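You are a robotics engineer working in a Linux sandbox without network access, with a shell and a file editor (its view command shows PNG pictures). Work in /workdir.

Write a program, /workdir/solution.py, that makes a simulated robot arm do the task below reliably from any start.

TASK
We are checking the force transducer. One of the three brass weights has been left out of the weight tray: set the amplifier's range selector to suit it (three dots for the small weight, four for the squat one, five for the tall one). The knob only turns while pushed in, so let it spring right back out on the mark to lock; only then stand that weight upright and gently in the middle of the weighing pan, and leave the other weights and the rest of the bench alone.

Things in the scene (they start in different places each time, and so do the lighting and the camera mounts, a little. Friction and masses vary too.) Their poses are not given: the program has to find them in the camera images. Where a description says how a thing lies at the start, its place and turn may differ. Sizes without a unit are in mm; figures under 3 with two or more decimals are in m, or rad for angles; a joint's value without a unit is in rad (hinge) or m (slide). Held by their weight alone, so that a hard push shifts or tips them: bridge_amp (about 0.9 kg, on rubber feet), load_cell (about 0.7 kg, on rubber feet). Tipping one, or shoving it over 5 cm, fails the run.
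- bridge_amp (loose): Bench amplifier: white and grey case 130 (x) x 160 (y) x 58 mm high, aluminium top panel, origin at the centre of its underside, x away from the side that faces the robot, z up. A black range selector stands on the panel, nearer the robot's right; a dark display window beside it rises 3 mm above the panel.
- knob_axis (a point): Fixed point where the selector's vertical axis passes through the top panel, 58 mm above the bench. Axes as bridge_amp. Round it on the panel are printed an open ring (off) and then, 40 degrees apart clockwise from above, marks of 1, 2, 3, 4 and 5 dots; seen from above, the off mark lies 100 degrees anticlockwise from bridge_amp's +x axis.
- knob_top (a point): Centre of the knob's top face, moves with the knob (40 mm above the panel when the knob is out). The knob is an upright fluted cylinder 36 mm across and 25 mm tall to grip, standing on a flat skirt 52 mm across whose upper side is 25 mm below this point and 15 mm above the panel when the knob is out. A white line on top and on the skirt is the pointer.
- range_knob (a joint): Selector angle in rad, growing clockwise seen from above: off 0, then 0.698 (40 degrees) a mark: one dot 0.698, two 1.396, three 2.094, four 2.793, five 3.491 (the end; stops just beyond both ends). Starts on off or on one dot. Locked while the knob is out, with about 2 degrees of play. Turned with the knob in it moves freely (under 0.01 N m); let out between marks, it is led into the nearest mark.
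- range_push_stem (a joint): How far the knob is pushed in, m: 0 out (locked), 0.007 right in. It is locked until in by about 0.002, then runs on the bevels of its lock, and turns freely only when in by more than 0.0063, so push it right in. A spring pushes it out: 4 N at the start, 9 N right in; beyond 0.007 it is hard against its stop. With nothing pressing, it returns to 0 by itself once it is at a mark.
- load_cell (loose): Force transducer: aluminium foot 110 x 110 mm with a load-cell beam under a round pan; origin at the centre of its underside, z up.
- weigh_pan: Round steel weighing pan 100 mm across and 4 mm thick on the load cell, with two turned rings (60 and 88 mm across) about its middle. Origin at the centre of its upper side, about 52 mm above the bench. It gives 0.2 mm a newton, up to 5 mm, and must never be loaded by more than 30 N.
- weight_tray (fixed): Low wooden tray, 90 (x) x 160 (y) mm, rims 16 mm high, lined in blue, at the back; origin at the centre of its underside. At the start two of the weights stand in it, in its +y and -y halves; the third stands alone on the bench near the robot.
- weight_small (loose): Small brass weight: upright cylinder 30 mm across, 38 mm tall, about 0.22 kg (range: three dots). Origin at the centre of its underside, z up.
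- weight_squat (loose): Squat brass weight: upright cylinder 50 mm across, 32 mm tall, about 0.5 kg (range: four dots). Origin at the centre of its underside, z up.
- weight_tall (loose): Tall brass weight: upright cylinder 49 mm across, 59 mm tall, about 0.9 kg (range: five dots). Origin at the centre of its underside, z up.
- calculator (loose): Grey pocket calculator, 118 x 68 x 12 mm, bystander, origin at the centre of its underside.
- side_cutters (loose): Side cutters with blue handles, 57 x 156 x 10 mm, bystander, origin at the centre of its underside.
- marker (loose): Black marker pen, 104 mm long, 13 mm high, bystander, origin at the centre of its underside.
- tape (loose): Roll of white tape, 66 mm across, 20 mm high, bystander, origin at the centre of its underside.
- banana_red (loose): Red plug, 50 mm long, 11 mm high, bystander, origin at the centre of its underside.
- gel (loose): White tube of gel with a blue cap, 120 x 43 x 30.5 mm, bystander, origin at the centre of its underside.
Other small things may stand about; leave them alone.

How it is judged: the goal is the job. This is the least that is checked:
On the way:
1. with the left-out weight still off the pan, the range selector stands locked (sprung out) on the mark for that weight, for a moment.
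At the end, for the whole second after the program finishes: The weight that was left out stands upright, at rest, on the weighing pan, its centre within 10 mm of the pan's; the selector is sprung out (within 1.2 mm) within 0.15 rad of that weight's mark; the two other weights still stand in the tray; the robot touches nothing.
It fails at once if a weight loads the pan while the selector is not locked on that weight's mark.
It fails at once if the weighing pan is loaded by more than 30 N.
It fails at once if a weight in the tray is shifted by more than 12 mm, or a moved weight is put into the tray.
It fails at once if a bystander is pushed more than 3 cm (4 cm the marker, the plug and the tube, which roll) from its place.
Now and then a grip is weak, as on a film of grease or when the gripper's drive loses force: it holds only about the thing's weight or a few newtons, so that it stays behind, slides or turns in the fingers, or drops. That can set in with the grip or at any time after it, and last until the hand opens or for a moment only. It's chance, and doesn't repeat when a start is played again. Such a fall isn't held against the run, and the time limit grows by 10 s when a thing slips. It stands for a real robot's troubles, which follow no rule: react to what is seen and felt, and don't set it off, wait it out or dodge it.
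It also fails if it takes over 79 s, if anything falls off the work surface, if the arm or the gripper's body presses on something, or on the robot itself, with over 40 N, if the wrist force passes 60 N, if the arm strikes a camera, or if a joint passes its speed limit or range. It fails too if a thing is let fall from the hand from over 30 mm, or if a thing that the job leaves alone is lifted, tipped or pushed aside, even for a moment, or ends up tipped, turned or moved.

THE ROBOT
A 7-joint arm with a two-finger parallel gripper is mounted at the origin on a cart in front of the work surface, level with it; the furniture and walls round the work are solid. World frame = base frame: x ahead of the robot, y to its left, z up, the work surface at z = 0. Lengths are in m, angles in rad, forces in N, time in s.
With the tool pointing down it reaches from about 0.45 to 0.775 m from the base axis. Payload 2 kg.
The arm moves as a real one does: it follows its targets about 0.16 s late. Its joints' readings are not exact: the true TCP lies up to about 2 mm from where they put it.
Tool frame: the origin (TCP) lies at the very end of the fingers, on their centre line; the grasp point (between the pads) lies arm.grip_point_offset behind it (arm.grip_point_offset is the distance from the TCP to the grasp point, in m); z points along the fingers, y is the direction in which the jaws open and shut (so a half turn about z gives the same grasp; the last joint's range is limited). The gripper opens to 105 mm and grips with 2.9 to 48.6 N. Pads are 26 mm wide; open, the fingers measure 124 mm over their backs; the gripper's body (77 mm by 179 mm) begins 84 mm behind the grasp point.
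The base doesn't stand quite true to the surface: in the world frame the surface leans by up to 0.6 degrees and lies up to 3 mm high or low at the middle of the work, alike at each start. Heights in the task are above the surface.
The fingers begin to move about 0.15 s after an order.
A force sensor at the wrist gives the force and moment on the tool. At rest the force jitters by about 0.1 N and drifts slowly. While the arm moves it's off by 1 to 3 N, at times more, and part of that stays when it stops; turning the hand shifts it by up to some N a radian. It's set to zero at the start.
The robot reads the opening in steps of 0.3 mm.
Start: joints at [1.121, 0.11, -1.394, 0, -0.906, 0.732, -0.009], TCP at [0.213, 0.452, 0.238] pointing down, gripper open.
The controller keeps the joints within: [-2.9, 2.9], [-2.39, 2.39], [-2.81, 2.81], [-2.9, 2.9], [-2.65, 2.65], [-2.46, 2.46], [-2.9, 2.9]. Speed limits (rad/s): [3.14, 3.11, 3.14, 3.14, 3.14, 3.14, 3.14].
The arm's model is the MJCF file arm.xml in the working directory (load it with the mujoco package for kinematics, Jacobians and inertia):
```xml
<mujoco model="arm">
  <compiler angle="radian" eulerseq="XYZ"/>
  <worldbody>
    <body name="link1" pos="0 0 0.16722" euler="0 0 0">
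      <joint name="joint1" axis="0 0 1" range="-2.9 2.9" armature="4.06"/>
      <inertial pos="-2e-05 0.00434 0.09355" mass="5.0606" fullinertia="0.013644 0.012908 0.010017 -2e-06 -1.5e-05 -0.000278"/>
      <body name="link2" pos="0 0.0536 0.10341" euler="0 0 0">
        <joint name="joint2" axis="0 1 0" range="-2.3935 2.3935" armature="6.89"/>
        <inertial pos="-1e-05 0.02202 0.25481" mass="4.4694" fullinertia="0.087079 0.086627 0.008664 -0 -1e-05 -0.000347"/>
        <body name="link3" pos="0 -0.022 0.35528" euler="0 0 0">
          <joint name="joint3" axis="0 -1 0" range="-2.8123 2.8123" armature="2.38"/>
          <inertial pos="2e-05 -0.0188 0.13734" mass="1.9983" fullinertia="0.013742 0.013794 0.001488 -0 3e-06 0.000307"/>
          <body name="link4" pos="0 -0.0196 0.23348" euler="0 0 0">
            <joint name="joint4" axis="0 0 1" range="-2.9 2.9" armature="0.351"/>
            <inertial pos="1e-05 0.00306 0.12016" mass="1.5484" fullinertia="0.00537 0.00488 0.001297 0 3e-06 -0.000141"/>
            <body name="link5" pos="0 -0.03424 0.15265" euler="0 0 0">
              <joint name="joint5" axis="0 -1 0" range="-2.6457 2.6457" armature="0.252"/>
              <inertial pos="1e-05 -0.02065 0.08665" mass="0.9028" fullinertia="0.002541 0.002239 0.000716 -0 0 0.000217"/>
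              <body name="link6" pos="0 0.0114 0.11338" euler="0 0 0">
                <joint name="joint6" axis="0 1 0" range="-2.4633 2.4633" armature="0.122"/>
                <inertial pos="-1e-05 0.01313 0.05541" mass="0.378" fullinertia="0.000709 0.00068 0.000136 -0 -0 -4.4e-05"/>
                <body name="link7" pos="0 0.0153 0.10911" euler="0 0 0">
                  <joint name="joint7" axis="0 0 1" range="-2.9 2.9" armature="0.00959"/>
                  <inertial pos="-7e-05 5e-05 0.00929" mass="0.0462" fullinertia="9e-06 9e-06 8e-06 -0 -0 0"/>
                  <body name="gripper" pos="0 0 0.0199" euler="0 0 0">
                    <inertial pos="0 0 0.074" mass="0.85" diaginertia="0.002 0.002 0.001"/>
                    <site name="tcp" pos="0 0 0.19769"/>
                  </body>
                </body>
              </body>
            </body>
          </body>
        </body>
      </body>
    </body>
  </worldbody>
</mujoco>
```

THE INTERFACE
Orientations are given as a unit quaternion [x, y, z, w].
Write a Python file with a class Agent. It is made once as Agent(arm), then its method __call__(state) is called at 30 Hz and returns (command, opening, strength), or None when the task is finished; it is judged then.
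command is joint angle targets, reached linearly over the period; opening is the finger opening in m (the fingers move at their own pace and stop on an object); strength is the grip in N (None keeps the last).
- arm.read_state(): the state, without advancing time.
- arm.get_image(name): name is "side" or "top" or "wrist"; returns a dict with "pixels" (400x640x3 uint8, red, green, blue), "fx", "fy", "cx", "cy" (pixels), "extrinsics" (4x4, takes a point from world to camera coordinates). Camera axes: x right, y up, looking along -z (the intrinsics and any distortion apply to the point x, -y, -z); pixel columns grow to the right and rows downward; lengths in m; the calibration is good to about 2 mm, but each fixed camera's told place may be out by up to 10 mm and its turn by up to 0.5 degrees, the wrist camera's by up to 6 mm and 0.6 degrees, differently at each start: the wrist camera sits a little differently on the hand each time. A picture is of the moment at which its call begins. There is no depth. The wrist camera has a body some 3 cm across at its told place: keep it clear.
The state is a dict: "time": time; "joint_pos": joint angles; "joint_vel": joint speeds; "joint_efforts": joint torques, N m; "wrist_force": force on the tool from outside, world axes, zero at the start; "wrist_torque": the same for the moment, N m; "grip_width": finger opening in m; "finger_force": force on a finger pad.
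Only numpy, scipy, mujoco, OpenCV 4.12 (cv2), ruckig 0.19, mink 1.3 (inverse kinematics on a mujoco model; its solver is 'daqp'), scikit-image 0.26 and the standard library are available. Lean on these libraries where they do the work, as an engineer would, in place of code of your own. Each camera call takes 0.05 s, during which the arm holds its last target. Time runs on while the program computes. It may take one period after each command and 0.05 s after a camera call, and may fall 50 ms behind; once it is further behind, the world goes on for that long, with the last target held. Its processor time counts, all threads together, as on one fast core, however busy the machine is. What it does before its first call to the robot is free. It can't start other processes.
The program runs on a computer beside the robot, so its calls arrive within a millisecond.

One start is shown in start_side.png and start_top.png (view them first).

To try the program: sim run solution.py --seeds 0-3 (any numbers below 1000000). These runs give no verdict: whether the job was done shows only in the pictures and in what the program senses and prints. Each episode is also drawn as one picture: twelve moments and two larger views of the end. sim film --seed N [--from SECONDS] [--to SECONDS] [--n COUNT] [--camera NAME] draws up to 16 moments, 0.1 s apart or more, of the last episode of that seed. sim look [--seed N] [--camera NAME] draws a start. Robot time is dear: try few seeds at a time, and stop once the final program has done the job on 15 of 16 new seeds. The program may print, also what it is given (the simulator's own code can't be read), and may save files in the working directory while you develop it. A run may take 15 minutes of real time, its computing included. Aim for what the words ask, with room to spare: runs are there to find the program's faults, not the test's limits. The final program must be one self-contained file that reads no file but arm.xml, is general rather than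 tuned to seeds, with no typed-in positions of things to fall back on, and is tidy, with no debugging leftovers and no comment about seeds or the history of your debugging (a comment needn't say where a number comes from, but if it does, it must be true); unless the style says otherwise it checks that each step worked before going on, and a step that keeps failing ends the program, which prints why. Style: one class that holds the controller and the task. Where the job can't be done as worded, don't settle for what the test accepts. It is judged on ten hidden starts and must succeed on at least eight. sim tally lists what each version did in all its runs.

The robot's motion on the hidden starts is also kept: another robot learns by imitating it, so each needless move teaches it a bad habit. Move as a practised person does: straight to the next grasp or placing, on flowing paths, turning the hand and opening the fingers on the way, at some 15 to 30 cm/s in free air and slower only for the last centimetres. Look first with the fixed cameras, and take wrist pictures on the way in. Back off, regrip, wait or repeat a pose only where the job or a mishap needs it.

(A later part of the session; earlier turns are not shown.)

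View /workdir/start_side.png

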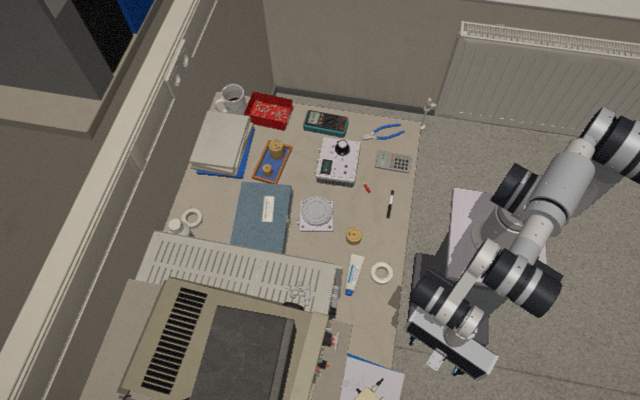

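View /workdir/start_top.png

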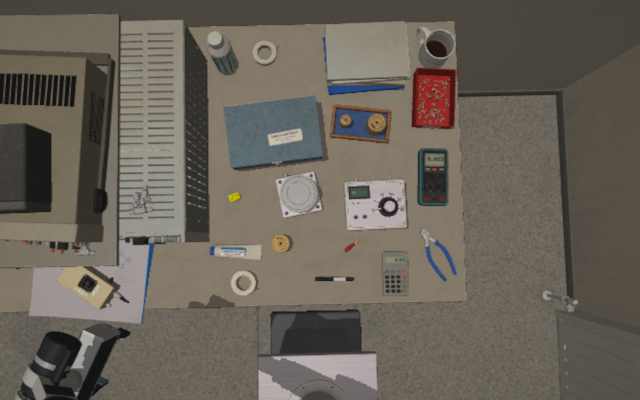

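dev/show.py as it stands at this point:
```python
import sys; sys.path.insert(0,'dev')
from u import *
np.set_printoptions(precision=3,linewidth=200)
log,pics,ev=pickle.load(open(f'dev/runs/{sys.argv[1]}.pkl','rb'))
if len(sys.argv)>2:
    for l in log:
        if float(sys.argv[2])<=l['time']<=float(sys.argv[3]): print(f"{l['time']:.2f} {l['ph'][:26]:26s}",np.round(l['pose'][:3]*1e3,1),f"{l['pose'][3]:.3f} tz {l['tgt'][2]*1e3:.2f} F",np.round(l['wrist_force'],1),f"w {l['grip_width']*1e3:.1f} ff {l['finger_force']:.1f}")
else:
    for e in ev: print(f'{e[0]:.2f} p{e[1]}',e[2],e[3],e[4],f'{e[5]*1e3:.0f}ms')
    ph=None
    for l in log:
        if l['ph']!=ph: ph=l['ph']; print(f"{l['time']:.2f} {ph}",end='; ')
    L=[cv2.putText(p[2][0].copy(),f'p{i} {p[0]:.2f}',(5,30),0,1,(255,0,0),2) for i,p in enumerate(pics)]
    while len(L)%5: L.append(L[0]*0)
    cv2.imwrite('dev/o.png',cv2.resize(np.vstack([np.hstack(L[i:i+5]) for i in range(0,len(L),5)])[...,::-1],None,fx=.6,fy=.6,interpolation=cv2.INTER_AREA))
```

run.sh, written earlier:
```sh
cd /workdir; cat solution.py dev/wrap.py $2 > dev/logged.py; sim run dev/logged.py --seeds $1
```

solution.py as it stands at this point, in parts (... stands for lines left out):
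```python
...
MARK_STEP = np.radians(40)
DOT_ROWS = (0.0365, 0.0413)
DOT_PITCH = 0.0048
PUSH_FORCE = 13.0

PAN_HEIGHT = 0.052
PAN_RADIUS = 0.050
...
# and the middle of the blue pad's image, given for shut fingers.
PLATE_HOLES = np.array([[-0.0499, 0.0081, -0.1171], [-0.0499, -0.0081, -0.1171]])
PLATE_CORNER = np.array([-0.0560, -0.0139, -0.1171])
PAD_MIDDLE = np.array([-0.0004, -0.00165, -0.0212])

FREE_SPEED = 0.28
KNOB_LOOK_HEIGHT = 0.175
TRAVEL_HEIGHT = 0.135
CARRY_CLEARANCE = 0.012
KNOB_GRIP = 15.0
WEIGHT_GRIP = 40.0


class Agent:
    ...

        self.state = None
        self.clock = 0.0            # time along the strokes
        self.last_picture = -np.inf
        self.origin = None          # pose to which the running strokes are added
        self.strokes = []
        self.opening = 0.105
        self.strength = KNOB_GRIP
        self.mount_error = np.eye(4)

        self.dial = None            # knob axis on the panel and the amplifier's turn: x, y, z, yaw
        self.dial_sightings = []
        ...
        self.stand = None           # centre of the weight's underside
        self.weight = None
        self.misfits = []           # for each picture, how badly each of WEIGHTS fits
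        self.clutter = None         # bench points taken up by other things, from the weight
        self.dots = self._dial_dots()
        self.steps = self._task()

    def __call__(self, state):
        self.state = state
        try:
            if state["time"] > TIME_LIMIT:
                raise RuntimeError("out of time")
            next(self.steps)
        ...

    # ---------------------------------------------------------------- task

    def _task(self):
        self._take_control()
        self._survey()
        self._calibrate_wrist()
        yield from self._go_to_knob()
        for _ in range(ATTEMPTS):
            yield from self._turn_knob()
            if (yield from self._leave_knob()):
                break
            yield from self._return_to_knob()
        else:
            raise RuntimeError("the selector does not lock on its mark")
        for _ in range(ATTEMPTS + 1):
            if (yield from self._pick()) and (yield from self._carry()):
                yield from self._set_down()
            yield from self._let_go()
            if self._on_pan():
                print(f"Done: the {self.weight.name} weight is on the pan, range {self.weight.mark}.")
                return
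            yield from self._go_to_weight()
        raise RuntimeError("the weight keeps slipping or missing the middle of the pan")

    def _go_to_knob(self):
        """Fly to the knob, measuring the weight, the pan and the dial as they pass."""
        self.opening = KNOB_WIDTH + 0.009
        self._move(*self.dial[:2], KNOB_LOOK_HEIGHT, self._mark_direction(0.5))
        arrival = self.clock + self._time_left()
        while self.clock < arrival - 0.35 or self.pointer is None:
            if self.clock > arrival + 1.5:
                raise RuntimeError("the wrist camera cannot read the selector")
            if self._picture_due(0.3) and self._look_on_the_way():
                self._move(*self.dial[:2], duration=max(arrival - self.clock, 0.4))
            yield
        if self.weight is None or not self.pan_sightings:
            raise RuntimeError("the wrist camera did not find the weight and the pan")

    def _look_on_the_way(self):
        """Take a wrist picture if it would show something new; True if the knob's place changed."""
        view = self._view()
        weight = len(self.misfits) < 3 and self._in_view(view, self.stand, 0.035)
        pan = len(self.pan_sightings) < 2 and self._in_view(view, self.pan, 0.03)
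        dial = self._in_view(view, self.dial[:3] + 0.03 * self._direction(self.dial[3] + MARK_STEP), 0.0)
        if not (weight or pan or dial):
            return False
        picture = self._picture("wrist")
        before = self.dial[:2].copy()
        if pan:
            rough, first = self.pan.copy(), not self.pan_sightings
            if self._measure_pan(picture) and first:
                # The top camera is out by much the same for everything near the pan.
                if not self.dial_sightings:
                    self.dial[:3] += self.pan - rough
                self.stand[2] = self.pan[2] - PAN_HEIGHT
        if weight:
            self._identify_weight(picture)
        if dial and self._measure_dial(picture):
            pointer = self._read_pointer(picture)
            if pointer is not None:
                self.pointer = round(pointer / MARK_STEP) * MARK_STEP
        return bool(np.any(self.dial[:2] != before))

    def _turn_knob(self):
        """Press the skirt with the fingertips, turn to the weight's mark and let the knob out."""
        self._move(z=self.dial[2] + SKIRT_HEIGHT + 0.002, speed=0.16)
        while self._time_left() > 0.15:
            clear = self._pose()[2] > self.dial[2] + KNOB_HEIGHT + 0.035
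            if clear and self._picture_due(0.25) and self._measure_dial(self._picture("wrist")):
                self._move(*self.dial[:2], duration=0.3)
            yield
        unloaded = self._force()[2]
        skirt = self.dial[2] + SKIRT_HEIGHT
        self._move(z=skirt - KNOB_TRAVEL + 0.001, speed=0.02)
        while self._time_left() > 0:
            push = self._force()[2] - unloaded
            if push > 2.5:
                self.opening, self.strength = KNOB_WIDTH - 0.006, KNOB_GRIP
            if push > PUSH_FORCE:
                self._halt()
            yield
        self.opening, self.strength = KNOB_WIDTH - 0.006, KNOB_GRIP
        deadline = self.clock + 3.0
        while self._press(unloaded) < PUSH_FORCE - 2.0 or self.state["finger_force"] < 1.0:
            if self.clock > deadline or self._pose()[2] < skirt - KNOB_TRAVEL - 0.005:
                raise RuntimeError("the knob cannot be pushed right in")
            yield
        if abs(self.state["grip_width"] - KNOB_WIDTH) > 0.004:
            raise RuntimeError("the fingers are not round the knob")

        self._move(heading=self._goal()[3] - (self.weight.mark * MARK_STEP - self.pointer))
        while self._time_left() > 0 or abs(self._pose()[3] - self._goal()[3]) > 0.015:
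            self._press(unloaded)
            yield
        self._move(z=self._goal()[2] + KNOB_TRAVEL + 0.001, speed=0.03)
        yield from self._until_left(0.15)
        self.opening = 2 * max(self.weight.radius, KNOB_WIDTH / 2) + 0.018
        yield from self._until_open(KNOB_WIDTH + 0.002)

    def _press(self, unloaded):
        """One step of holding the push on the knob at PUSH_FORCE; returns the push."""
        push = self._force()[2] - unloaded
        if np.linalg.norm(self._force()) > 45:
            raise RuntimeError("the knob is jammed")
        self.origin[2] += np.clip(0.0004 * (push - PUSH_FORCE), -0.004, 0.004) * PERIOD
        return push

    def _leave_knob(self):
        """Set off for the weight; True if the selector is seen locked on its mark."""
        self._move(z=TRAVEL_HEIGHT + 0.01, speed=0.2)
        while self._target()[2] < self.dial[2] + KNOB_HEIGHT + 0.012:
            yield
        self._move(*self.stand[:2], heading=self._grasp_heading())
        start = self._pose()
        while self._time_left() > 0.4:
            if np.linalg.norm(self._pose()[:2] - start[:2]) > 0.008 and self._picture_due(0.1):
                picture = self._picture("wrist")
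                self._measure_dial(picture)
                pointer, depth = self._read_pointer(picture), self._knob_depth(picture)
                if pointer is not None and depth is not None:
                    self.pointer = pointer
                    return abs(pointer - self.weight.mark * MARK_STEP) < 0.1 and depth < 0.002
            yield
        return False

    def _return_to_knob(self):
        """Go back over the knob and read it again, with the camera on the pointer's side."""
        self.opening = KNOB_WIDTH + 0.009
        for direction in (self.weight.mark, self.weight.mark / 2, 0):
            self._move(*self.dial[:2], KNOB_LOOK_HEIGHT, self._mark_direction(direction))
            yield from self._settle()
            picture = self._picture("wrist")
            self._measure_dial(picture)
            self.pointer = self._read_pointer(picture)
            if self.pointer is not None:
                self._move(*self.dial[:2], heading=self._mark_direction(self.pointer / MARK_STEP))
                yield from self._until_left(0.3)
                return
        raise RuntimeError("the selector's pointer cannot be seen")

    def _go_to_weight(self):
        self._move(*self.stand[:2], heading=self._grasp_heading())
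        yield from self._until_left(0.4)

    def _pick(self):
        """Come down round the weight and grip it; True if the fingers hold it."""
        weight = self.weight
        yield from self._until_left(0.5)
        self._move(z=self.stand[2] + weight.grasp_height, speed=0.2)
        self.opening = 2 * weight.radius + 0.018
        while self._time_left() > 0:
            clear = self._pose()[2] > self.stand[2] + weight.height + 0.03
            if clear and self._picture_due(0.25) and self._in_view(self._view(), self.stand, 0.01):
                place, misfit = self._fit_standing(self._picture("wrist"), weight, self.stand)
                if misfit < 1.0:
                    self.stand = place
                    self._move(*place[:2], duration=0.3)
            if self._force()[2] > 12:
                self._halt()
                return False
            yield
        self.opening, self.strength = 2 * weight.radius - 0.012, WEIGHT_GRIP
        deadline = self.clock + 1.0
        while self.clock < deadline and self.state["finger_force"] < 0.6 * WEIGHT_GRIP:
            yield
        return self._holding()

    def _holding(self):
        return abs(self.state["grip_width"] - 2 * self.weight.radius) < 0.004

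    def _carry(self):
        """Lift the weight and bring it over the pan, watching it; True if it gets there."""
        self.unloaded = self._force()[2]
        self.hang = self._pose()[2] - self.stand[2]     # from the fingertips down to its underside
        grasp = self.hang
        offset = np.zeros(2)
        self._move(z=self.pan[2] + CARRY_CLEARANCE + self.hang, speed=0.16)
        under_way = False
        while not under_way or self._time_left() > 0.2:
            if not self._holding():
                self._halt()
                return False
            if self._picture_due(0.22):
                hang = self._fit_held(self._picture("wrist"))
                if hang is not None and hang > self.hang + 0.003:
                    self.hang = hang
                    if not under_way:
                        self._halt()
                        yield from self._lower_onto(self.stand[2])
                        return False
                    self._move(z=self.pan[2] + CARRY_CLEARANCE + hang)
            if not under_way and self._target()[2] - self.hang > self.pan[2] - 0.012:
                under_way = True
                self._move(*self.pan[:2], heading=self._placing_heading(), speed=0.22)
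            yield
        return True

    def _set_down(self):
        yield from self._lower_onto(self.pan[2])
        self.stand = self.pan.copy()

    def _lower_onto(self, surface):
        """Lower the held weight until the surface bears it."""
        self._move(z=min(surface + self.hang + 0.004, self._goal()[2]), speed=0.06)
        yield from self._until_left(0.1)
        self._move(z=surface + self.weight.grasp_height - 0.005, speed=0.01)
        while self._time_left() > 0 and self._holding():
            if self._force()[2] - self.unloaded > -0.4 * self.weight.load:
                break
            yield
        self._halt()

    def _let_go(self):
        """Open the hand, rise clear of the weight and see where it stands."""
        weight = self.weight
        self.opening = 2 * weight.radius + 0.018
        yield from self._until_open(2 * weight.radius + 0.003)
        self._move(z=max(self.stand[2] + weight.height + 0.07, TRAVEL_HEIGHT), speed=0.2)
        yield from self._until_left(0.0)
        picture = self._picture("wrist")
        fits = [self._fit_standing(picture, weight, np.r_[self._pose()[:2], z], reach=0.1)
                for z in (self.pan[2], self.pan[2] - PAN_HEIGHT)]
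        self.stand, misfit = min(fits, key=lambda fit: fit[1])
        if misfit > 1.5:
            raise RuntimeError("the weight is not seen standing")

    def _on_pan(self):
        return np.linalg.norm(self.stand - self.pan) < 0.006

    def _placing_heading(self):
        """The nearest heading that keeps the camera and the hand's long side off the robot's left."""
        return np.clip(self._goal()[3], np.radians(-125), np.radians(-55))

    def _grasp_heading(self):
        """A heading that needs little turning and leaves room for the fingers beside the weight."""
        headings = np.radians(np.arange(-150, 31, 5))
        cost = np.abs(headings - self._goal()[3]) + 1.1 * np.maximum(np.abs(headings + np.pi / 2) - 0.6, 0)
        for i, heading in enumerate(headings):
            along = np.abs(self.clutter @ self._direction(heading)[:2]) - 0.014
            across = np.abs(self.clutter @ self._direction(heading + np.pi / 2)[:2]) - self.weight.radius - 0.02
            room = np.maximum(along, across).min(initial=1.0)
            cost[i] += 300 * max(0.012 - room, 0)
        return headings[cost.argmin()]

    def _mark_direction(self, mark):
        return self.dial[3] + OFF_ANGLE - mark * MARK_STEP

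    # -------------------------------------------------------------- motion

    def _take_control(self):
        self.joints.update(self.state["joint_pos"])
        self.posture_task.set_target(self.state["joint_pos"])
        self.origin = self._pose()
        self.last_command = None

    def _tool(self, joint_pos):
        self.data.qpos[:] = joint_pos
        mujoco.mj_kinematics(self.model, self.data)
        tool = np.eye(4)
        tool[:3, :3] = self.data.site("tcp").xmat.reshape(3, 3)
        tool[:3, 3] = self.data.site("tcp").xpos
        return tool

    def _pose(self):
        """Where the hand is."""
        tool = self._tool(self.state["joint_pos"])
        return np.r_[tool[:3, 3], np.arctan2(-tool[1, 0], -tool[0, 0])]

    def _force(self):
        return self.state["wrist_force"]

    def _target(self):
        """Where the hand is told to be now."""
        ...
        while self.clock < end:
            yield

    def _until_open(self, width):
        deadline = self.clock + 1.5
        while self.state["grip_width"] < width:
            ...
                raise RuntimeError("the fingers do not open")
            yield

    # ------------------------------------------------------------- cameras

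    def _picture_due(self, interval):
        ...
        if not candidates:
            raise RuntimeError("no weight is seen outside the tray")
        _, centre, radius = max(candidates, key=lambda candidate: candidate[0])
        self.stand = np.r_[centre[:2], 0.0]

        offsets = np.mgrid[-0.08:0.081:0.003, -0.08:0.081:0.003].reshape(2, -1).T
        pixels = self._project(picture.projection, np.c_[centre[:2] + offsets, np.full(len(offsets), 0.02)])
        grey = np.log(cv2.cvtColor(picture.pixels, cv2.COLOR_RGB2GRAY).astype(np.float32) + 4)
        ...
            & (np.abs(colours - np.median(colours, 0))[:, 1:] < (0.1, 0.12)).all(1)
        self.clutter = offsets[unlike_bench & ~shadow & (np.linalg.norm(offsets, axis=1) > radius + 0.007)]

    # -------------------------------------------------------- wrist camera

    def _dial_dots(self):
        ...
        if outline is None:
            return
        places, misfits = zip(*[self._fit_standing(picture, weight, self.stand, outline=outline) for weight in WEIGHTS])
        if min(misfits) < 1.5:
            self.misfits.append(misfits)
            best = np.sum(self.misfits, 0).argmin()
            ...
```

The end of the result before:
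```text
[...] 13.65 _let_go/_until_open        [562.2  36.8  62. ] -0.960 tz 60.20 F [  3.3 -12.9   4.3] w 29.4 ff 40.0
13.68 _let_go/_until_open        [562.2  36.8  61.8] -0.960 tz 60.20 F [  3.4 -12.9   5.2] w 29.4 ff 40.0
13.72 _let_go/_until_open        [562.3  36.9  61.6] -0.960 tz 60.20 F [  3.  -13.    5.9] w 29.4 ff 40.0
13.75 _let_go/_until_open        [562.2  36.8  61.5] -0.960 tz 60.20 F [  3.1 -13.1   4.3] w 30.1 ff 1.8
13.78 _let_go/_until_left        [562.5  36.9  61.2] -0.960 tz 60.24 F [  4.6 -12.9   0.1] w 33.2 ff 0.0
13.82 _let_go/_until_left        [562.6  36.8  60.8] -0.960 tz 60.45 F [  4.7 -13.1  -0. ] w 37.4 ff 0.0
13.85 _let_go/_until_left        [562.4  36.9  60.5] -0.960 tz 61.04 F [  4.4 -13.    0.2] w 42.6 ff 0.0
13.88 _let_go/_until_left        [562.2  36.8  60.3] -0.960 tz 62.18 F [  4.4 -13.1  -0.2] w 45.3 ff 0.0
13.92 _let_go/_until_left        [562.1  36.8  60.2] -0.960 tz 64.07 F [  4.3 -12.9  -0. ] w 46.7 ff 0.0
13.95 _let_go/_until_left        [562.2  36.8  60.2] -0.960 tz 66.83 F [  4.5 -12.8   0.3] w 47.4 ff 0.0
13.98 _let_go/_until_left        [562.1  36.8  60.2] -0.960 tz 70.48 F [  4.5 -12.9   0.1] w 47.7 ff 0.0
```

```bash
cd /workdir; python - <<'E'
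s=open('solution.py').read()
a=s.index("    def _task(self):"); b=s.index("    def _mark_direction(self")
s=s[:a]+'''    def _task(self):
        self._take_control()
        self._survey()
        self._calibrate_wrist()
        yield from self._go_to_knob()
        yield from self._set_range()
        yield from self._load_pan()
        print(f"Done: the {self.weight.name} weight stands on the pan, with the selector on {self.weight.mark} dots.")

    def _go_to_knob(self):
        """Fly to the knob, measuring the weight, the pan and the dial as they pass."""
        self.opening = KNOB_OPENING
        self._move(*self.dial[:2], KNOB_LOOK_HEIGHT, self._mark_direction(0.5))
        arrival = self.clock + self._time_left()
        rough = self.stand[:2].copy()
        while self.clock < arrival - 0.45 or self.pointer is None:
            if self.clock > arrival + 1.5:
                raise RuntimeError("the wrist camera cannot read the selector")
            if self._picture_due(0.25):
                self._look_on_the_way()
                self._move(*self.dial[:2], duration=max(arrival - self.clock, 0.4))
            yield
        if self.weight is None or not self.pan_sightings:
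            raise RuntimeError("the wrist camera did not find the weight and the pan")
        self.clutter += self.stand[:2] - rough

    def _look_on_the_way(self):
        """Take a wrist picture if it would show something that is still wanted."""
        view = self._view()
        pointer_places = self.dial[:3] + [0, 0, SKIRT_HEIGHT] + 0.021 * self._direction(self._mark_direction(np.arange(2)))
        weight = len(self.misfits) < 3 and self._in_view(view, self.stand, 0.035)
        pan = len(self.pan_sightings) < 2 and self._in_view(view, self.pan, 0.03)
        dial = all(self._in_view(view, place, 0.001) for place in pointer_places)
        if not (weight or pan or dial):
            return
        picture = self._picture("wrist")
        rough = self.pan.copy()
        if pan and self._measure_pan(picture):
            self.stand[2] = self.pan[2] - PAN_HEIGHT
            if not self.dial_sightings:
                self.dial[:3] += self.pan - rough   # the top camera is out by much the same for both
        if weight:
            self._identify_weight(picture)
        if dial and self._measure_dial(picture):
            pointer = self._read_pointer(picture)
            if pointer is not None:
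                self.pointer = round(pointer / MARK_STEP) * MARK_STEP

    def _set_range(self):
        """Lock the selector on the weight's mark; ends with the hand on its way to the weight."""
        for _ in range(ATTEMPTS):
            pushed = yield from self._push_knob()
            if pushed:
                yield from self._turn_knob()
            yield from self._release_knob()
            if pushed:
                self._head_for_weight()
                if (yield from self._check_in_passing()):
                    return
            if (yield from self._check_from_above()):
                self._head_for_weight()
                return
            self._move(*self.dial[:2], heading=self._mark_direction(self.pointer / MARK_STEP))
            yield from self._until_left(0.2)
        raise RuntimeError("the selector does not lock on its mark")

    def _push_knob(self):
        """Press the skirt down with the fingertips and close on the knob; True if it is right in."""
        self._move(z=self.dial[2] + SKIRT_HEIGHT + 0.002, speed=0.16)
        while self._time_left() > 0.15:
            clear = self._pose()[2] > self.dial[2] + KNOB_HEIGHT + 0.035
            if clear and self._picture_due(0.3) and self._measure_dial(self._picture("wrist")):
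                self._move(*self.dial[:2], duration=0.3)
            yield
        self.unloaded = self._lift()
        bottom = self.dial[2] + SKIRT_HEIGHT - KNOB_TRAVEL
        self._move(z=bottom - PUSH_GIVE, speed=0.02)
        deadline = self.clock + 4.0
        while self.clock < deadline and self._pose()[2] > bottom - 0.006:
            push = self._lift(1) - self.unloaded
            if push > 2.5:
                self.opening, self.strength = KNOB_WIDTH - 0.008, KNOB_GRIP
            if push > PUSH_FORCE:
                self._halt()
            if self._time_left() <= 0:
                self._keep_pushing()
            if push > PUSH_FORCE - 2.5 and self._pose()[2] < bottom + 0.002 and self._holding(KNOB_WIDTH):
                return True
            if push > 2 * PUSH_FORCE:
                break
            yield
        self._halt()
        return False

    def _keep_pushing(self):
        """One step of holding the push at PUSH_FORCE, which is well above the spring's."""
        excess = self._lift(1) - self.unloaded - PUSH_FORCE
        self.origin[2] += np.clip(0.0004 * excess, -0.004, 0.004) * PERIOD

    def _turn_knob(self):
        self._move(heading=self._goal()[3] - (self.weight.mark * MARK_STEP - self.pointer))
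        deadline = self.clock + self._time_left() + 1.0
        while self.clock < deadline and (self._time_left() > 0 or abs(self._pose()[3] - self._goal()[3]) > 0.02):
            if np.linalg.norm(self.state["wrist_force"]) > 45:
                self._halt()
                return
            self._keep_pushing()
            yield

    def _release_knob(self):
        """Loosen the fingers and rise, so that the knob springs out under the fingertips."""
        self.opening = KNOB_OPENING
        self._move(z=TRAVEL_HEIGHT, speed=0.2)
        while self._time_left() > 0 and self._pose()[2] < self.dial[2] + SKIRT_HEIGHT + 0.008:
            yield

    def _check_in_passing(self):
        """True if the selector is seen locked on its mark as the hand leaves it."""
        while self._time_left() > 0.3:
            if self._picture_due(0.15) and self._in_view(self._view(), self.dial[:3] + [0, 0, KNOB_HEIGHT], 0.002):
                locked = self._selector_locked()
                if locked is not None:
                    return locked
            yield
        return False

    def _check_from_above(self):
        """Go back over the knob and read it; True if it is locked on its mark."""
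        self.opening = KNOB_OPENING
        for heading in (None, self._mark_direction(self.weight.mark / 2), self._mark_direction(0)):
            self._move(*self.dial[:2], KNOB_LOOK_HEIGHT, heading)
            yield from self._until_left(0.0)
            locked = self._selector_locked()
            if locked is not None:
                return locked
        raise RuntimeError("the selector cannot be read")

    def _selector_locked(self):
        """Whether a wrist picture shows the knob out and on the weight's mark; None if it cannot tell."""
        picture = self._picture("wrist")
        if not self._measure_dial(picture):
            return None
        pointer, depth = self._read_pointer(picture), self._knob_depth(picture)
        if pointer is None or depth is None:
            return None
        self.pointer = pointer
        return bool(abs(pointer - self.weight.mark * MARK_STEP) < 0.1 and depth < 0.002)

    def _load_pan(self):
        """Stand the weight on the middle of the pan, taking it up again wherever it slips."""
        for _ in range(ATTEMPTS + 1):
            if (yield from self._pick()) and (yield from self._carry()):
                yield from self._lower_onto(self.pan[2])
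            yield from self._let_go()
            yield from self._find_weight_again()
            if np.linalg.norm(self.stand - self.pan) < 0.006:
                return
            self._head_for_weight()
        raise RuntimeError("the weight keeps slipping or missing the middle of the pan")

    def _head_for_weight(self):
        self._move(*self.stand[:2], heading=self._grasp_heading())

    def _pick(self):
        """Come down round the weight and grip it; True if the fingers hold it."""
        weight = self.weight
        self.opening = 2 * weight.radius + GRASP_SLACK
        yield from self._until_left(0.5)
        self._move(z=self.stand[2] + weight.grasp_height, speed=0.2)
        self.unloaded = self._lift()
        while self._time_left() > 0:
            clear = self._pose()[2] > self.stand[2] + weight.height + 0.03
            if clear and self._picture_due(0.25) and self._in_view(self._view(), self.stand, 0.01):
                place, misfit = self._fit_standing(self._picture("wrist"), weight, self.stand)
                if misfit < GOOD_FIT:
                    self.stand = place
                    self._move(*place[:2], duration=0.3)
            if self._lift(1) - self.unloaded > 8:
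                self._halt()
                return False
            yield
        self.opening, self.strength = 2 * weight.radius - 0.012, WEIGHT_GRIP
        deadline = self.clock + 0.7
        while self.clock < deadline and self.state["finger_force"] < 0.6 * WEIGHT_GRIP:
            yield
        self.hang = self._pose()[2] - self.stand[2]
        return self._holding(2 * weight.radius)

    def _carry(self):
        """Lift the weight and bring it over the pan, watching for slip; True if it gets there."""
        self._move(z=self.pan[2] + CARRY_CLEARANCE + self.hang, speed=0.16)
        self.last_picture = self.clock + ARM_LAG
        under_way = False
        while not under_way or self._time_left() > 0.2:
            if not self._holding(2 * self.weight.radius):
                self._halt()
                return False
            if self._picture_due(0.25):
                hang = self._fit_held(self._picture("wrist"))
                if hang is not None and hang > self.hang + 0.003:
                    self.hang = hang
                    if not under_way:
                        self._halt()
                        yield from self._lower_onto(self.stand[2])
                        return False
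                    self._move(z=self.pan[2] + CARRY_CLEARANCE + hang)
            off_ground = self._pose()[2] - self.hang > self.stand[2] + 0.004
            if not under_way and off_ground and self._target()[2] - self.hang > self.pan[2] - 0.012:
                under_way = True
                self._move(*self.pan[:2], heading=np.clip(self._goal()[3], *PAN_HEADINGS), speed=0.22)
            yield
        return True

    def _lower_onto(self, surface):
        """Lower the held weight until the surface is felt to bear it."""
        self._move(z=min(surface + self.hang + 0.003, self._goal()[2]), speed=0.06)
        yield from self._until_left(0.1)
        loaded = self._lift()
        self._move(z=surface + self.weight.grasp_height - 0.005, speed=0.01)
        while self._time_left() > 0 and self._holding(2 * self.weight.radius):
            if self._lift(1) - loaded > max(1.8, 0.5 * self.weight.load):
                break
            yield
        self._halt()

    def _let_go(self):
        """Open the hand and rise clear of the weight."""
        width = 2 * self.weight.radius
        self.opening = width + GRASP_SLACK
        deadline = self.clock + 1.5
        while self.state["grip_width"] < width + 0.003:
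            if self.clock > deadline:
                raise RuntimeError("the fingers do not open")
            yield
        self._move(z=self.pan[2] + self.weight.height + 0.06, speed=0.2)
        yield from self._until_left(0.0)

    def _find_weight_again(self):
        """See where the weight stands, on the pan or the bench, backing off for a wider view if need be."""
        here = self._goal()
        for back, rise in ((0.0, 0.0), (0.07, 0.05)):
            if back:
                self._move(*(here[:3] - back * self._direction(here[3]) + [0, 0, rise]))
                yield from self._settle()
            picture = self._picture("wrist")
            fits = [self._fit_standing(picture, self.weight, np.r_[here[:2], z], reach=0.12)
                    for z in (self.pan[2], self.pan[2] - PAN_HEIGHT)]
            place, misfit = min(fits, key=lambda fit: fit[1])
            if misfit < GOOD_FIT:
                self.stand = place
                return
        raise RuntimeError("the weight is not seen standing upright")

    def _grasp_heading(self):
        """A heading that needs little turning and leaves room for the fingers beside the weight."""
        headings = np.radians(np.arange(-150, 31, 5))
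        cost = np.abs(headings - self._goal()[3]) + 1.1 * np.abs(headings - np.clip(headings, *PAN_HEADINGS))
        if self.stand[2] < self.pan[2] - PAN_HEIGHT / 2:
            clutter = self.clutter - self.stand[:2]
            clutter = clutter[np.linalg.norm(clutter, axis=1) < 0.08]
            along = np.abs(clutter @ self._direction(headings)[:, :2].T) - FINGER_SIZE[0] / 2
            across = np.abs(clutter @ self._direction(headings + np.pi / 2)[:, :2].T) \\
                - (self.weight.radius + GRASP_SLACK / 2 + FINGER_SIZE[1])
            cost += 300 * np.maximum(0.01 - np.maximum(along, across).min(0, initial=1.0), 0)
        return headings[cost.argmin()]

'''+s[b:]
s=s.replace('''    def _force(self):
        return self.state["wrist_force"]
''','''    def _lift(self, periods=6):
        """Upward force on the hand, averaged over the last periods."""
        return np.mean(self.lifts[-periods:])

    def _holding(self, width):
        return abs(self.state["grip_width"] - width) < 0.003
''')
s=s.replace('''        self.state = state
        try:''','''        self.state = state
        self.lifts.append(state["wrist_force"][2])
        try:''')
a=s.index("    def _until_open("); b=s.index("    # ------------------------------------------------------------- cameras")
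s=s[:a]+s[b:]
s=s.replace("        self.last_command = None\n","")
s=s.replace('''        self.last_picture = -np.inf
''','''        self.last_command = None
        self.last_picture = -np.inf
''')
s=s.replace('''        self.mount_error = np.eye(4)
''','''        self.lifts = []
        self.unloaded = 0.0         # upward force reading with the hand free

        self.lens = None
        self.told_mount = None      # wrist camera in the tool frame
        self.mount_error = np.eye(4)
''',1)
s=s.replace('''        self.clutter = None         # bench points taken up by other things, from the weight
''','''        self.hang = 0.0             # from the fingertips down to the held weight's underside
        self.clutter = None         # bench points taken up by other things
''')
s=s.replace('''PUSH_FORCE = 13.0
''','')
s=s.replace('''KNOB_GRIP = 15.0
WEIGHT_GRIP = 40.0
''','''KNOB_OPENING = 0.045        # clears the knob, yet keeps the fingertips over the skirt
KNOB_GRIP = 15.0
PUSH_FORCE = 14.0
PUSH_GIVE = 0.003           # how far past the knob's stop the arm is aimed to build that force
GRASP_SLACK = 0.018
WEIGHT_GRIP = 40.0
GOOD_FIT = 1.5              # mean distance in pixels from a weight's outline to its model
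PAN_HEADINGS = np.radians([-120, -60])  # these turn the hand's slim side to the tall instruments on the left
''')
s=s.replace('''PAD_MIDDLE = np.array([-0.0004, -0.00165, -0.0212])
''','''PAD_MIDDLE = np.array([-0.0004, -0.00165, -0.0212])
FINGER_SIZE = (0.026, 0.010)
''')
s=s.replace("TRAVEL_HEIGHT = 0.135","TRAVEL_HEIGHT = 0.145").replace("if min(misfits) < 1.5:","if min(misfits) < GOOD_FIT:")
a=s.index("        offsets = np.mgrid[-0.08"); b=s.index("    # -------------------------------------------------------- wrist camera")
s=s[:a]+'''        self._map_clutter(picture, centre[:2], radius)

    def _map_clutter(self, picture, centre, radius):
        """Note the points round the weight that look like neither the bench nor a shadow on it."""
        points = centre + np.mgrid[-0.2:0.2:0.003, -0.2:0.2:0.003].reshape(2, -1).T
        distance = np.linalg.norm(points - centre, axis=1)
        pixels = self._project(picture.projection, np.c_[points, np.full(len(points), 0.02)])
        grey = np.log(cv2.cvtColor(picture.pixels, cv2.COLOR_RGB2GRAY).astype(np.float32) + 4)
        colours = np.stack([self._sample(channel, pixels) for channel in (grey, *self._tints(picture.pixels))], -1)
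        colours -= np.median(colours[distance < 0.1], 0)
        bench = ((colours > (-0.7, -0.1, -0.12)) & (colours < (0.2, 0.1, 0.12))).all(1)
        self.clutter = points[~bench & (distance > radius + 0.007)]

'''+s[b:]
s=s.replace("        self.stand = np.r_[centre[:2], 0.0]\n\n","        self.stand = np.r_[centre[:2], 0.0]\n")
open('solution.py','w').write(s)
E
sh dev/run.sh 1-5; for i in 1 2 3 4 5; do python dev/show.py $i; echo; cp dev/o.png dev/o$i.png; done
```

```text
seed 1: ran (27.15 s)
  peaks (forces smoothed over 0.04 s; joint_speed as a share of its limit): {'wrist_N': 14.55, 'joint_speed': 0.64}
  printed:
    Done: the tall weight stands on the pan, with the selector on 5 dots.
    log 4 t 25.8
seed 2: ran (18.52 s)
  peaks (forces smoothed over 0.04 s; joint_speed as a share of its limit): {'wrist_N': 57.22, 'joint_speed': 0.64}
  printed:
    Done: the squat weight stands on the pan, with the selector on 4 dots.
    log 3 t 17.1667
seed 3: ran (14.11 s, 0.06 s of it while the program computed)
  peaks (forces smoothed over 0.04 s; joint_speed as a share of its limit): {'wrist_N': 14.94, 'joint_speed': 0.63}
  printed:
    Done: the small weight stands on the pan, with the selector on 3 dots.
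    log 1 t 12.7583
seed 4: ran (14.49 s, 0.06 s of it while the program computed)
  peaks (forces smoothed over 0.04 s; joint_speed as a share of its limit): {'wrist_N': 16.21, 'joint_speed': 0.64}
  printed:
    Done: the tall weight stands on the pan, with the selector on 5 dots.
    log 2 t 13.1417
seed 5: ran (15.13 s)
  peaks (forces smoothed over 0.04 s; joint_speed as a share of its limit): {'wrist_N': 16.55, 'joint_speed': 0.64}
  printed:
    Done: the squat weight stands on the pan, with the selector on 4 dots.
    log 5 t 13.7833
seed 1 drawn, picture: /workdir/pics/film_9_1.png
seed 2 drawn, picture: /workdir/pics/film_9_2.png
seed 3 drawn, picture: /workdir/pics/film_9_3.png
seed 4 drawn, picture: /workdir/pics/film_9_4.png
seed 5 drawn, picture: /workdir/pics/film_9_5.png
5 run
0.00 p0 _survey None (array([ 0.592, -0.231,  0.061,  0.105]), array([0.568, 0.078, 0.052]), array([0.43 , 0.038, 0.003])) 238ms
0.00 p1 _calibrate_wrist None [-1.028 -1.1   -1.72 ] 21ms
1.82 p2 _measure_pan True [571.261  83.875  54.391] 32ms
2.08 p3 _measure_pan True [571.202  84.031  54.583] 24ms
2.33 p4 _identify_weight None (array([430.072,  46.319,   2.583]), array([[0.595, 9.765, 9.985]]), 'small') 38ms
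2.58 p5 _identify_weight None (array([430.18 ,  46.21 ,   2.583]), array([[ 0.651, 10.712, 10.906]]), 'small') 24ms
3.23 p6 _measure_dial True (array([ 585.556, -226.145,   61.194,   27.627]), [8]) 16ms
3.23 p6 _read_pointer 0.7105090840103842  0ms
3.54 p7 _measure_dial True (array([ 585.608, -226.199,   61.067,   27.417]), [8, 15]) 12ms
3.86 p8 _measure_dial True (array([ 585.628, -226.186,   61.062,   27.393]), [8, 15, 11]) 8ms
6.74 p8 _grasp_heading -1.0471975511965976  1ms
7.04 p9 _measure_dial True (array([ 585.582, -226.117,   61.375,   26.738]), [15, 11, 15]) 12ms
7.04 p9 _read_pointer 2.1123310426825364  0ms
7.04 p9 _knob_depth -0.00039549185264478343  4ms
8.16 p10 _fit_standing (array([0.43 , 0.047, 0.003]), np.float64(0.6238429434779275))  16ms
8.41 p11 _fit_standing (array([0.43 , 0.047, 0.003]), np.float64(0.7015559843569171))  16ms
9.72 p12 _fit_held 0.008199096403229866  16ms
9.97 p13 _fit_held 0.007818847948256196  16ms
10.22 p14 _fit_held 0.007865011760351903  8ms
10.47 p15 _fit_held 0.00785257490412641  12ms
12.76 p16 _fit_standing (array([0.572, 0.084, 0.055]), np.float64(0.9645979896713653))  24ms
12.76 p16 _fit_standing (array([0.567, 0.098, 0.003]), np.float64(3.6714184032461614))  12ms
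0.00 _go_to_knob; 3.31 _set_range/_push_knob; 4.94 _set_range/_turn_knob; 6.24 _set_range/_release_knob; 6.74 _set_range/_check_in_passing; 7.04 _load_pan/_pick/_until_left; 7.89 _load_pan/_pick; 9.29 _load_pan/_carry; 10.72 _load_pan/_lower_onto/_until_left; 11.03 _load_pan/_lower_onto; 11.66 _load_pan/_let_go; 11.86 _load_pan/_let_go/_until_left; 12.76 ; 
0.00 p0 _survey None (array([ 0.545, -0.182,  0.06 , -0.209]), array([0.586, 0.087, 0.052]), array([0.441, 0.098, 0.002])) 251ms
0.00 p1 _calibrate_wrist None [-0.163 -3.79   5.074] 26ms
1.69 p2 _measure_pan True [595.693  85.446  54.241] 35ms
1.94 p3 _measure_pan True [595.696  85.438  54.128] 24ms
1.94 p3 _identify_weight None (array([448.512,  93.635,   2.128]), array([[12.755,  2.036,  0.871]]), 'tall') 28ms
2.19 p4 _identify_weight None (array([448.567,  93.655,   2.128]), array([[13.308,  1.336,  0.623]]), 'tall') 16ms
2.44 p5 _identify_weight None (array([448.405,  93.524,   2.128]), array([[14.515,  2.171,  0.891]]), 'tall') 16ms
2.92 p6 _measure_dial True (array([ 546.223, -182.569,   61.427, -226.702]), [9]) 12ms
2.92 p6 _read_pointer 0.6757241199777299  0ms
3.24 p7 _measure_dial True (array([ 546.188, -182.66 ,   61.436, -225.758]), [9, 11]) 14ms
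3.56 p8 _measure_dial True (array([ 546.212, -182.678,   61.431, -225.508]), [9, 11, 12]) 8ms
7.14 p8 _grasp_heading -1.5707963267948966  0ms
7.54 p9 _measure_dial True (array([ 546.26 , -182.424,   62.13 , -226.497]), [11, 12, 13]) 20ms
7.54 p9 _read_pointer 3.4625476562687547  4ms
7.54 p9 _knob_depth -3.3030140979519434e-05  8ms
8.29 p10 _fit_standing (array([0.447, 0.095, 0.002]), np.float64(0.8977701037225043))  24ms
8.54 p11 _fit_standing (array([0.449, 0.094, 0.002]), np.float64(0.8637734144132928))  18ms
8.79 p12 _fit_standing (array([0.449, 0.095, 0.002]), np.float64(4.86166829059753))  20ms
10.01 p13 _fit_held 0.02073627590214311  8ms
10.26 p14 _fit_held 0.02010159419812793  15ms
10.51 p15 _fit_held 0.020242721593997835  16ms
10.76 p16 _fit_held 0.02002912689101448  16ms
13.14 p17 _fit_standing (array([0.597, 0.086, 0.054]), np.float64(1.172513861113465))  11ms
13.14 p17 _fit_standing (array([0.598, 0.097, 0.002]), np.float64(4.516883742745209))  10ms
0.00 _go_to_knob; 3.01 _set_range/_push_knob; 4.64 _set_range/_turn_knob; 6.64 _set_range/_release_knob; 7.14 _set_range/_check_in_passing; 7.54 _load_pan/_pick/_until_left; 8.22 _load_pan/_pick; 9.57 _load_pan/_carry; 11.01 _load_pan/_lower_onto/_until_left; 11.31 _load_pan/_lower_onto; 12.01 _load_pan/_let_go; 12.21 _load_pan/_let_go/_until_left; 13.14 ; 
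0.00 p0 _survey None (array([ 0.594, -0.205,  0.06 ,  0.   ]), array([0.61 , 0.075, 0.052]), array([0.455, 0.023, 0.002])) 311ms
0.00 p1 _calibrate_wrist None [-0.721  2.876  2.809] 36ms
1.70 p2 _measure_pan True [605.439  67.421  54.529] 20ms
1.95 p3 _measure_pan True [605.653  67.542  54.405] 24ms
2.20 p4 _identify_weight None (array([447.896,  20.714,   2.405]), array([[9.585, 0.904, 4.058]]), 'squat') 24ms
2.45 p5 _identify_weight None (array([448.131,  20.906,   2.405]), array([[10.315,  0.98 ,  4.092]]), 'squat') 19ms
2.70 p6 _identify_weight None (array([448.423,  21.089,   2.405]), array([[10.911,  1.078,  5.04 ]]), 'squat') 16ms
3.05 p7 _measure_dial True (array([ 591.203, -200.732,   61.195,   -5.521]), [10]) 24ms
3.05 p7 _read_pointer 0.0050326588157225925  4ms
3.37 p8 _measure_dial True (array([ 591.316, -200.807,   60.938,   -4.801]), [10, 15]) 10ms
3.68 p9 _measure_dial True (array([ 591.329, -200.761,   61.017,   -4.646]), [10, 15, 11]) 12ms
7.27 p9 _grasp_heading -1.3962634015954636  0ms
7.47 p10 _measure_dial True (array([ 591.211, -201.094,   59.94 ,   -5.05 ]), [15, 11, 14]) 12ms
7.47 p10 _read_pointer 2.769917680510172  0ms
7.47 p10 _knob_depth -0.001221611688319804  4ms
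8.35 p11 _fit_standing (array([0.447, 0.02 , 0.002]), np.float64(0.6790294141797181))  40ms
8.60 p12 _fit_standing (array([0.447, 0.02 , 0.002]), np.float64(1.0766823353437294))  16ms
8.85 p13 _fit_standing (array([0.447, 0.021, 0.002]), np.float64(1.0922774626669782))  12ms
10.13 p14 _fit_held 0.022243253222325444  12ms
11.98 p15 _fit_standing (array([0.441, 0.01 , 0.054]), np.float64(8.080404436753094))  11ms
11.98 p15 _fit_standing (array([0.44 , 0.018, 0.002]), np.float64(1.031595596854759))  9ms
11.98 p15 _grasp_heading -1.5707963267948966  0ms
12.23 p16 _fit_standing (array([0.44 , 0.018, 0.002]), np.float64(0.9820949869055253))  16ms
12.48 p17 _fit_standing (array([0.44 , 0.018, 0.002]), np.float64(0.9791750193421273))  8ms
12.73 p18 _fit_standing (array([0.44 , 0.019, 0.002]), np.float64(1.1462243076447998))  16ms
13.95 p19 _fit_held 0.00927593017994485  20ms
14.20 p20 _fit_held 0.008652793554067057  20ms
14.45 p21 _fit_held 0.006381588480925334  16ms
14.70 p22 _fit_held 0.005888284152544995  12ms
14.95 p23 _fit_held 0.006922616313677949  16ms
17.17 p24 _fit_standing (array([0.607, 0.068, 0.054]), np.float64(1.468766638401261))  16ms
17.17 p24 _fit_standing (array([0.609, 0.081, 0.002]), np.float64(5.5584533204266355))  9ms
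0.00 _go_to_knob; 3.13 _set_range/_push_knob; 4.77 _set_range/_turn_knob; 6.77 _set_range/_release_knob; 7.27 _set_range/_check_in_passing; 7.47 _load_pan/_pick/_until_left; 8.25 _load_pan/_pick; 9.70 _load_pan/_carry; 10.13 _load_pan/_carry/_lower_onto/_until_left; 10.65 _load_pan/_let_go; 10.95 _load_pan/_let_go/_until_left; 11.98 _load_pan/_pick/_until_left; 12.07 _load_pan/_pick; 13.52 _load_pan/_carry; 15.07 _load_pan/_lower_onto/_until_left; 15.37 _load_pan/_lower_onto; 16.07 _load_pan/_let_go; 16.30 _load_pan/_let_go/_until_left; 17.17 ; 
0.00 p0 _survey None (array([ 0.549, -0.233,  0.06 ,  0.209]), array([0.553, 0.087, 0.052]), array([0.43 , 0.056, 0.002])) 315ms
0.00 p1 _calibrate_wrist None [3.776 1.13  0.585] 22ms
1.77 p2 _measure_pan True [561.124  76.121  54.035] 20ms
2.02 p3 _measure_pan True [561.002  76.226  54.278] 16ms
2.02 p3 _identify_weight None (array([437.363,  40.244,   2.278]), array([[9.543, 1.375, 0.77 ]]), 'tall') 20ms
2.27 p4 _identify_weight None (array([437.639,  42.389,   2.278]), array([[13.081,  1.564,  0.914]]), 'tall') 20ms
2.52 p5 _identify_weight None (array([437.918,  42.352,   2.278]), array([[14.45 ,  1.891,  0.932]]), 'tall') 16ms
3.07 p6 _measure_dial True (array([ 547.025, -233.889,   61.031,  187.607]), [8]) 20ms
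3.07 p6 _read_pointer 0.6734760832357346  4ms
3.38 p7 _measure_dial True (array([ 546.988, -233.814,   61.235,  187.574]), [8, 13]) 12ms
3.70 p8 _measure_dial True (array([ 547.001, -233.781,   61.285,  187.717]), [8, 13, 9]) 8ms
7.28 p8 _grasp_heading -1.2217304763960306  1ms
7.32 p9 _measure_dial True (array([ 546.93 , -233.791,   61.185,  186.851]), [13, 9, 12]) 12ms
7.32 p9 _read_pointer 3.4624031218384235  0ms
7.32 p9 _knob_depth -0.00018972017257529785  8ms
8.37 p10 _fit_standing (array([0.438, 0.043, 0.002]), np.float64(1.1195469683908204))  12ms
8.62 p11 _fit_standing (array([0.438, 0.042, 0.002]), np.float64(1.3625486990036468))  16ms
8.87 p12 _fit_standing (array([0.438, 0.043, 0.002]), np.float64(1.0410108737831758))  18ms
10.15 p13 _fit_held 0.02852719392852787  7ms
13.63 p14 _fit_standing (array([0.439, 0.035, 0.054]), np.float64(8.05122323834714))  16ms
13.63 p14 _fit_standing (array([0.438, 0.043, 0.002]), np.float64(0.9388775217629401))  20ms
13.63 p14 _grasp_heading -1.2217304763960306  0ms
13.88 p15 _fit_standing (array([0.438, 0.043, 0.002]), np.float64(0.9477836343746195))  8ms
14.13 p16 _fit_standing (array([0.438, 0.043, 0.002]), np.float64(0.996280147153016))  17ms
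14.38 p17 _fit_standing (array([0.438, 0.043, 0.002]), np.float64(1.2849108182214335))  20ms
15.57 p18 _fit_held 0.027417819456424256  11ms
18.95 p19 _fit_standing (array([0.439, 0.035, 0.054]), np.float64(7.992989273608855))  12ms
18.95 p19 _fit_standing (array([0.438, 0.043, 0.002]), np.float64(0.926661590414356))  12ms
18.95 p19 _grasp_heading -1.2217304763960306  0ms
19.20 p20 _fit_standing (array([0.438, 0.043, 0.002]), np.float64(0.9930947891585239))  16ms
19.45 p21 _fit_standing (array([0.438, 0.043, 0.002]), np.float64(0.9699990842223467))  13ms
19.70 p22 _fit_standing (array([0.438, 0.043, 0.002]), np.float64(1.5924725566926363))  14ms
20.88 p23 _fit_held 0.020999859357251606  8ms
21.13 p24 _fit_held 0.028189815874939166  12ms
21.38 p25 _fit_held 0.026587474137566486  20ms
21.63 p26 _fit_held 0.026075794845156104  16ms
24.78 p27 _fit_standing (array([0.561, 0.077, 0.054]), np.float64(2.50842346572559))  12ms
24.78 p27 _fit_standing (array([0.559, 0.094, 0.002]), np.float64(5.117718464548928))  12ms
25.80 p28 _fit_standing (array([0.561, 0.076, 0.054]), np.float64(1.092492785593706))  20ms
25.80 p28 _fit_standing (array([0.566, 0.079, 0.002]), np.float64(4.530154168085487))  16ms
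0.00 _go_to_knob; 3.15 _set_range/_push_knob; 4.78 _set_range/_turn_knob; 6.78 _set_range/_release_knob; 7.28 _set_range/_check_in_passing; 7.32 _load_pan/_pick/_until_left; 8.37 _load_pan/_pick; 9.72 _load_pan/_carry; 10.15 _load_pan/_carry/_lower_onto/_until_left; 10.73 _load_pan/_carry/_lower_onto; 12.23 _load_pan/_let_go; 12.43 _load_pan/_let_go/_until_left; 13.63 _load_pan/_pick; 15.13 _load_pan/_carry; 15.57 _load_pan/_carry/_lower_onto/_until_left; 16.18 _load_pan/_carry/_lower_onto; 17.55 _load_pan/_let_go; 17.75 _load_pan/_let_go/_until_left; 18.95 _load_pan/_pick; 20.45 _load_pan/_carry; 21.78 _load_pan/_lower_onto/_until_left; 22.08 _load_pan/_lower_onto; 23.65 _load_pan/_let_go; 23.85 _load_pan/_let_go/_until_left; 24.78 _load_pan/_find_weight_again/_settle; 25.80 ; 
0.00 p0 _survey None (array([ 0.552, -0.154,  0.061,  0.   ]), array([0.553, 0.138, 0.052]), array([0.451, 0.045, 0.003])) 140ms
0.00 p1 _calibrate_wrist None [-1.814 -5.942  2.36 ] 36ms
1.50 p2 _measure_pan True [554.806 137.094  54.389] 24ms
1.75 p3 _measure_pan True [554.846 137.242  54.537] 24ms
2.10 p4 _identify_weight None (array([451.341,  44.815,   2.537]), array([[9.787, 1.018, 3.835]]), 'squat') 12ms
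2.35 p5 _identify_weight None (array([451.581,  44.995,   2.537]), array([[10.837,  0.937,  3.257]]), 'squat') 20ms
2.60 p6 _identify_weight None (array([451.739,  45.066,   2.537]), array([[11.403,  1.041,  4.194]]), 'squat') 20ms
2.85 p7 _measure_dial True (array([ 550.187, -152.586,   61.365,  -63.031]), [8]) 16ms
2.85 p7 _read_pointer 0.031040750777817275  0ms
3.17 p8 _measure_dial True (array([ 550.279, -152.634,   61.164,  -62.844]), [8, 12]) 16ms
3.48 p9 _measure_dial True (array([ 550.299, -152.605,   61.25 ,  -63.17 ]), [8, 12, 11]) 8ms
7.07 p9 _grasp_heading -1.3962634015954636  0ms
7.50 p10 _measure_dial True (array([ 550.271, -153.096,   59.893,  -63.048]), [12, 11, 14]) 16ms
7.50 p10 _read_pointer 2.7898353002887633  0ms
7.50 p10 _knob_depth -0.0006569301058895591  12ms
7.88 p11 _fit_standing (array([0.45 , 0.044, 0.003]), np.float64(0.8415102679679524))  20ms
8.13 p12 _fit_standing (array([0.452, 0.044, 0.003]), np.float64(0.8530543826958767))  8ms
8.38 p13 _fit_standing (array([0.452, 0.045, 0.003]), np.float64(3.794639776048255))  16ms
9.77 p14 _fit_held 0.006214221057376095  16ms
10.02 p15 _fit_held 0.00708668098447793  12ms
10.27 p16 _fit_held 0.006325003575868698  16ms
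10.52 p17 _fit_held 0.00754655976126974  12ms
12.77 p18 _fit_standing (array([0.556, 0.138, 0.055]), np.float64(2.5779110100914777))  16ms
12.77 p18 _fit_standing (array([0.554, 0.149, 0.003]), np.float64(5.09508107268799))  20ms
13.78 p19 _fit_standing (array([0.555, 0.137, 0.055]), np.float64(1.1242697585980224))  16ms
13.78 p19 _fit_standing (array([0.559, 0.137, 0.003]), np.float64(4.616729491192228))  12ms
0.00 _go_to_knob; 2.93 _set_range/_push_knob; 4.57 _set_range/_turn_knob; 6.57 _set_range/_release_knob; 7.07 _set_range/_check_in_passing; 7.50 _load_pan/_pick/_until_left; 7.88 _load_pan/_pick; 9.33 _load_pan/_carry; 10.73 _load_pan/_lower_onto/_until_left; 11.03 _load_pan/_lower_onto; 11.67 _load_pan/_let_go; 11.90 _load_pan/_let_go/_until_left; 12.77 _load_pan/_find_weight_again/_settle; 13.78 ;
```

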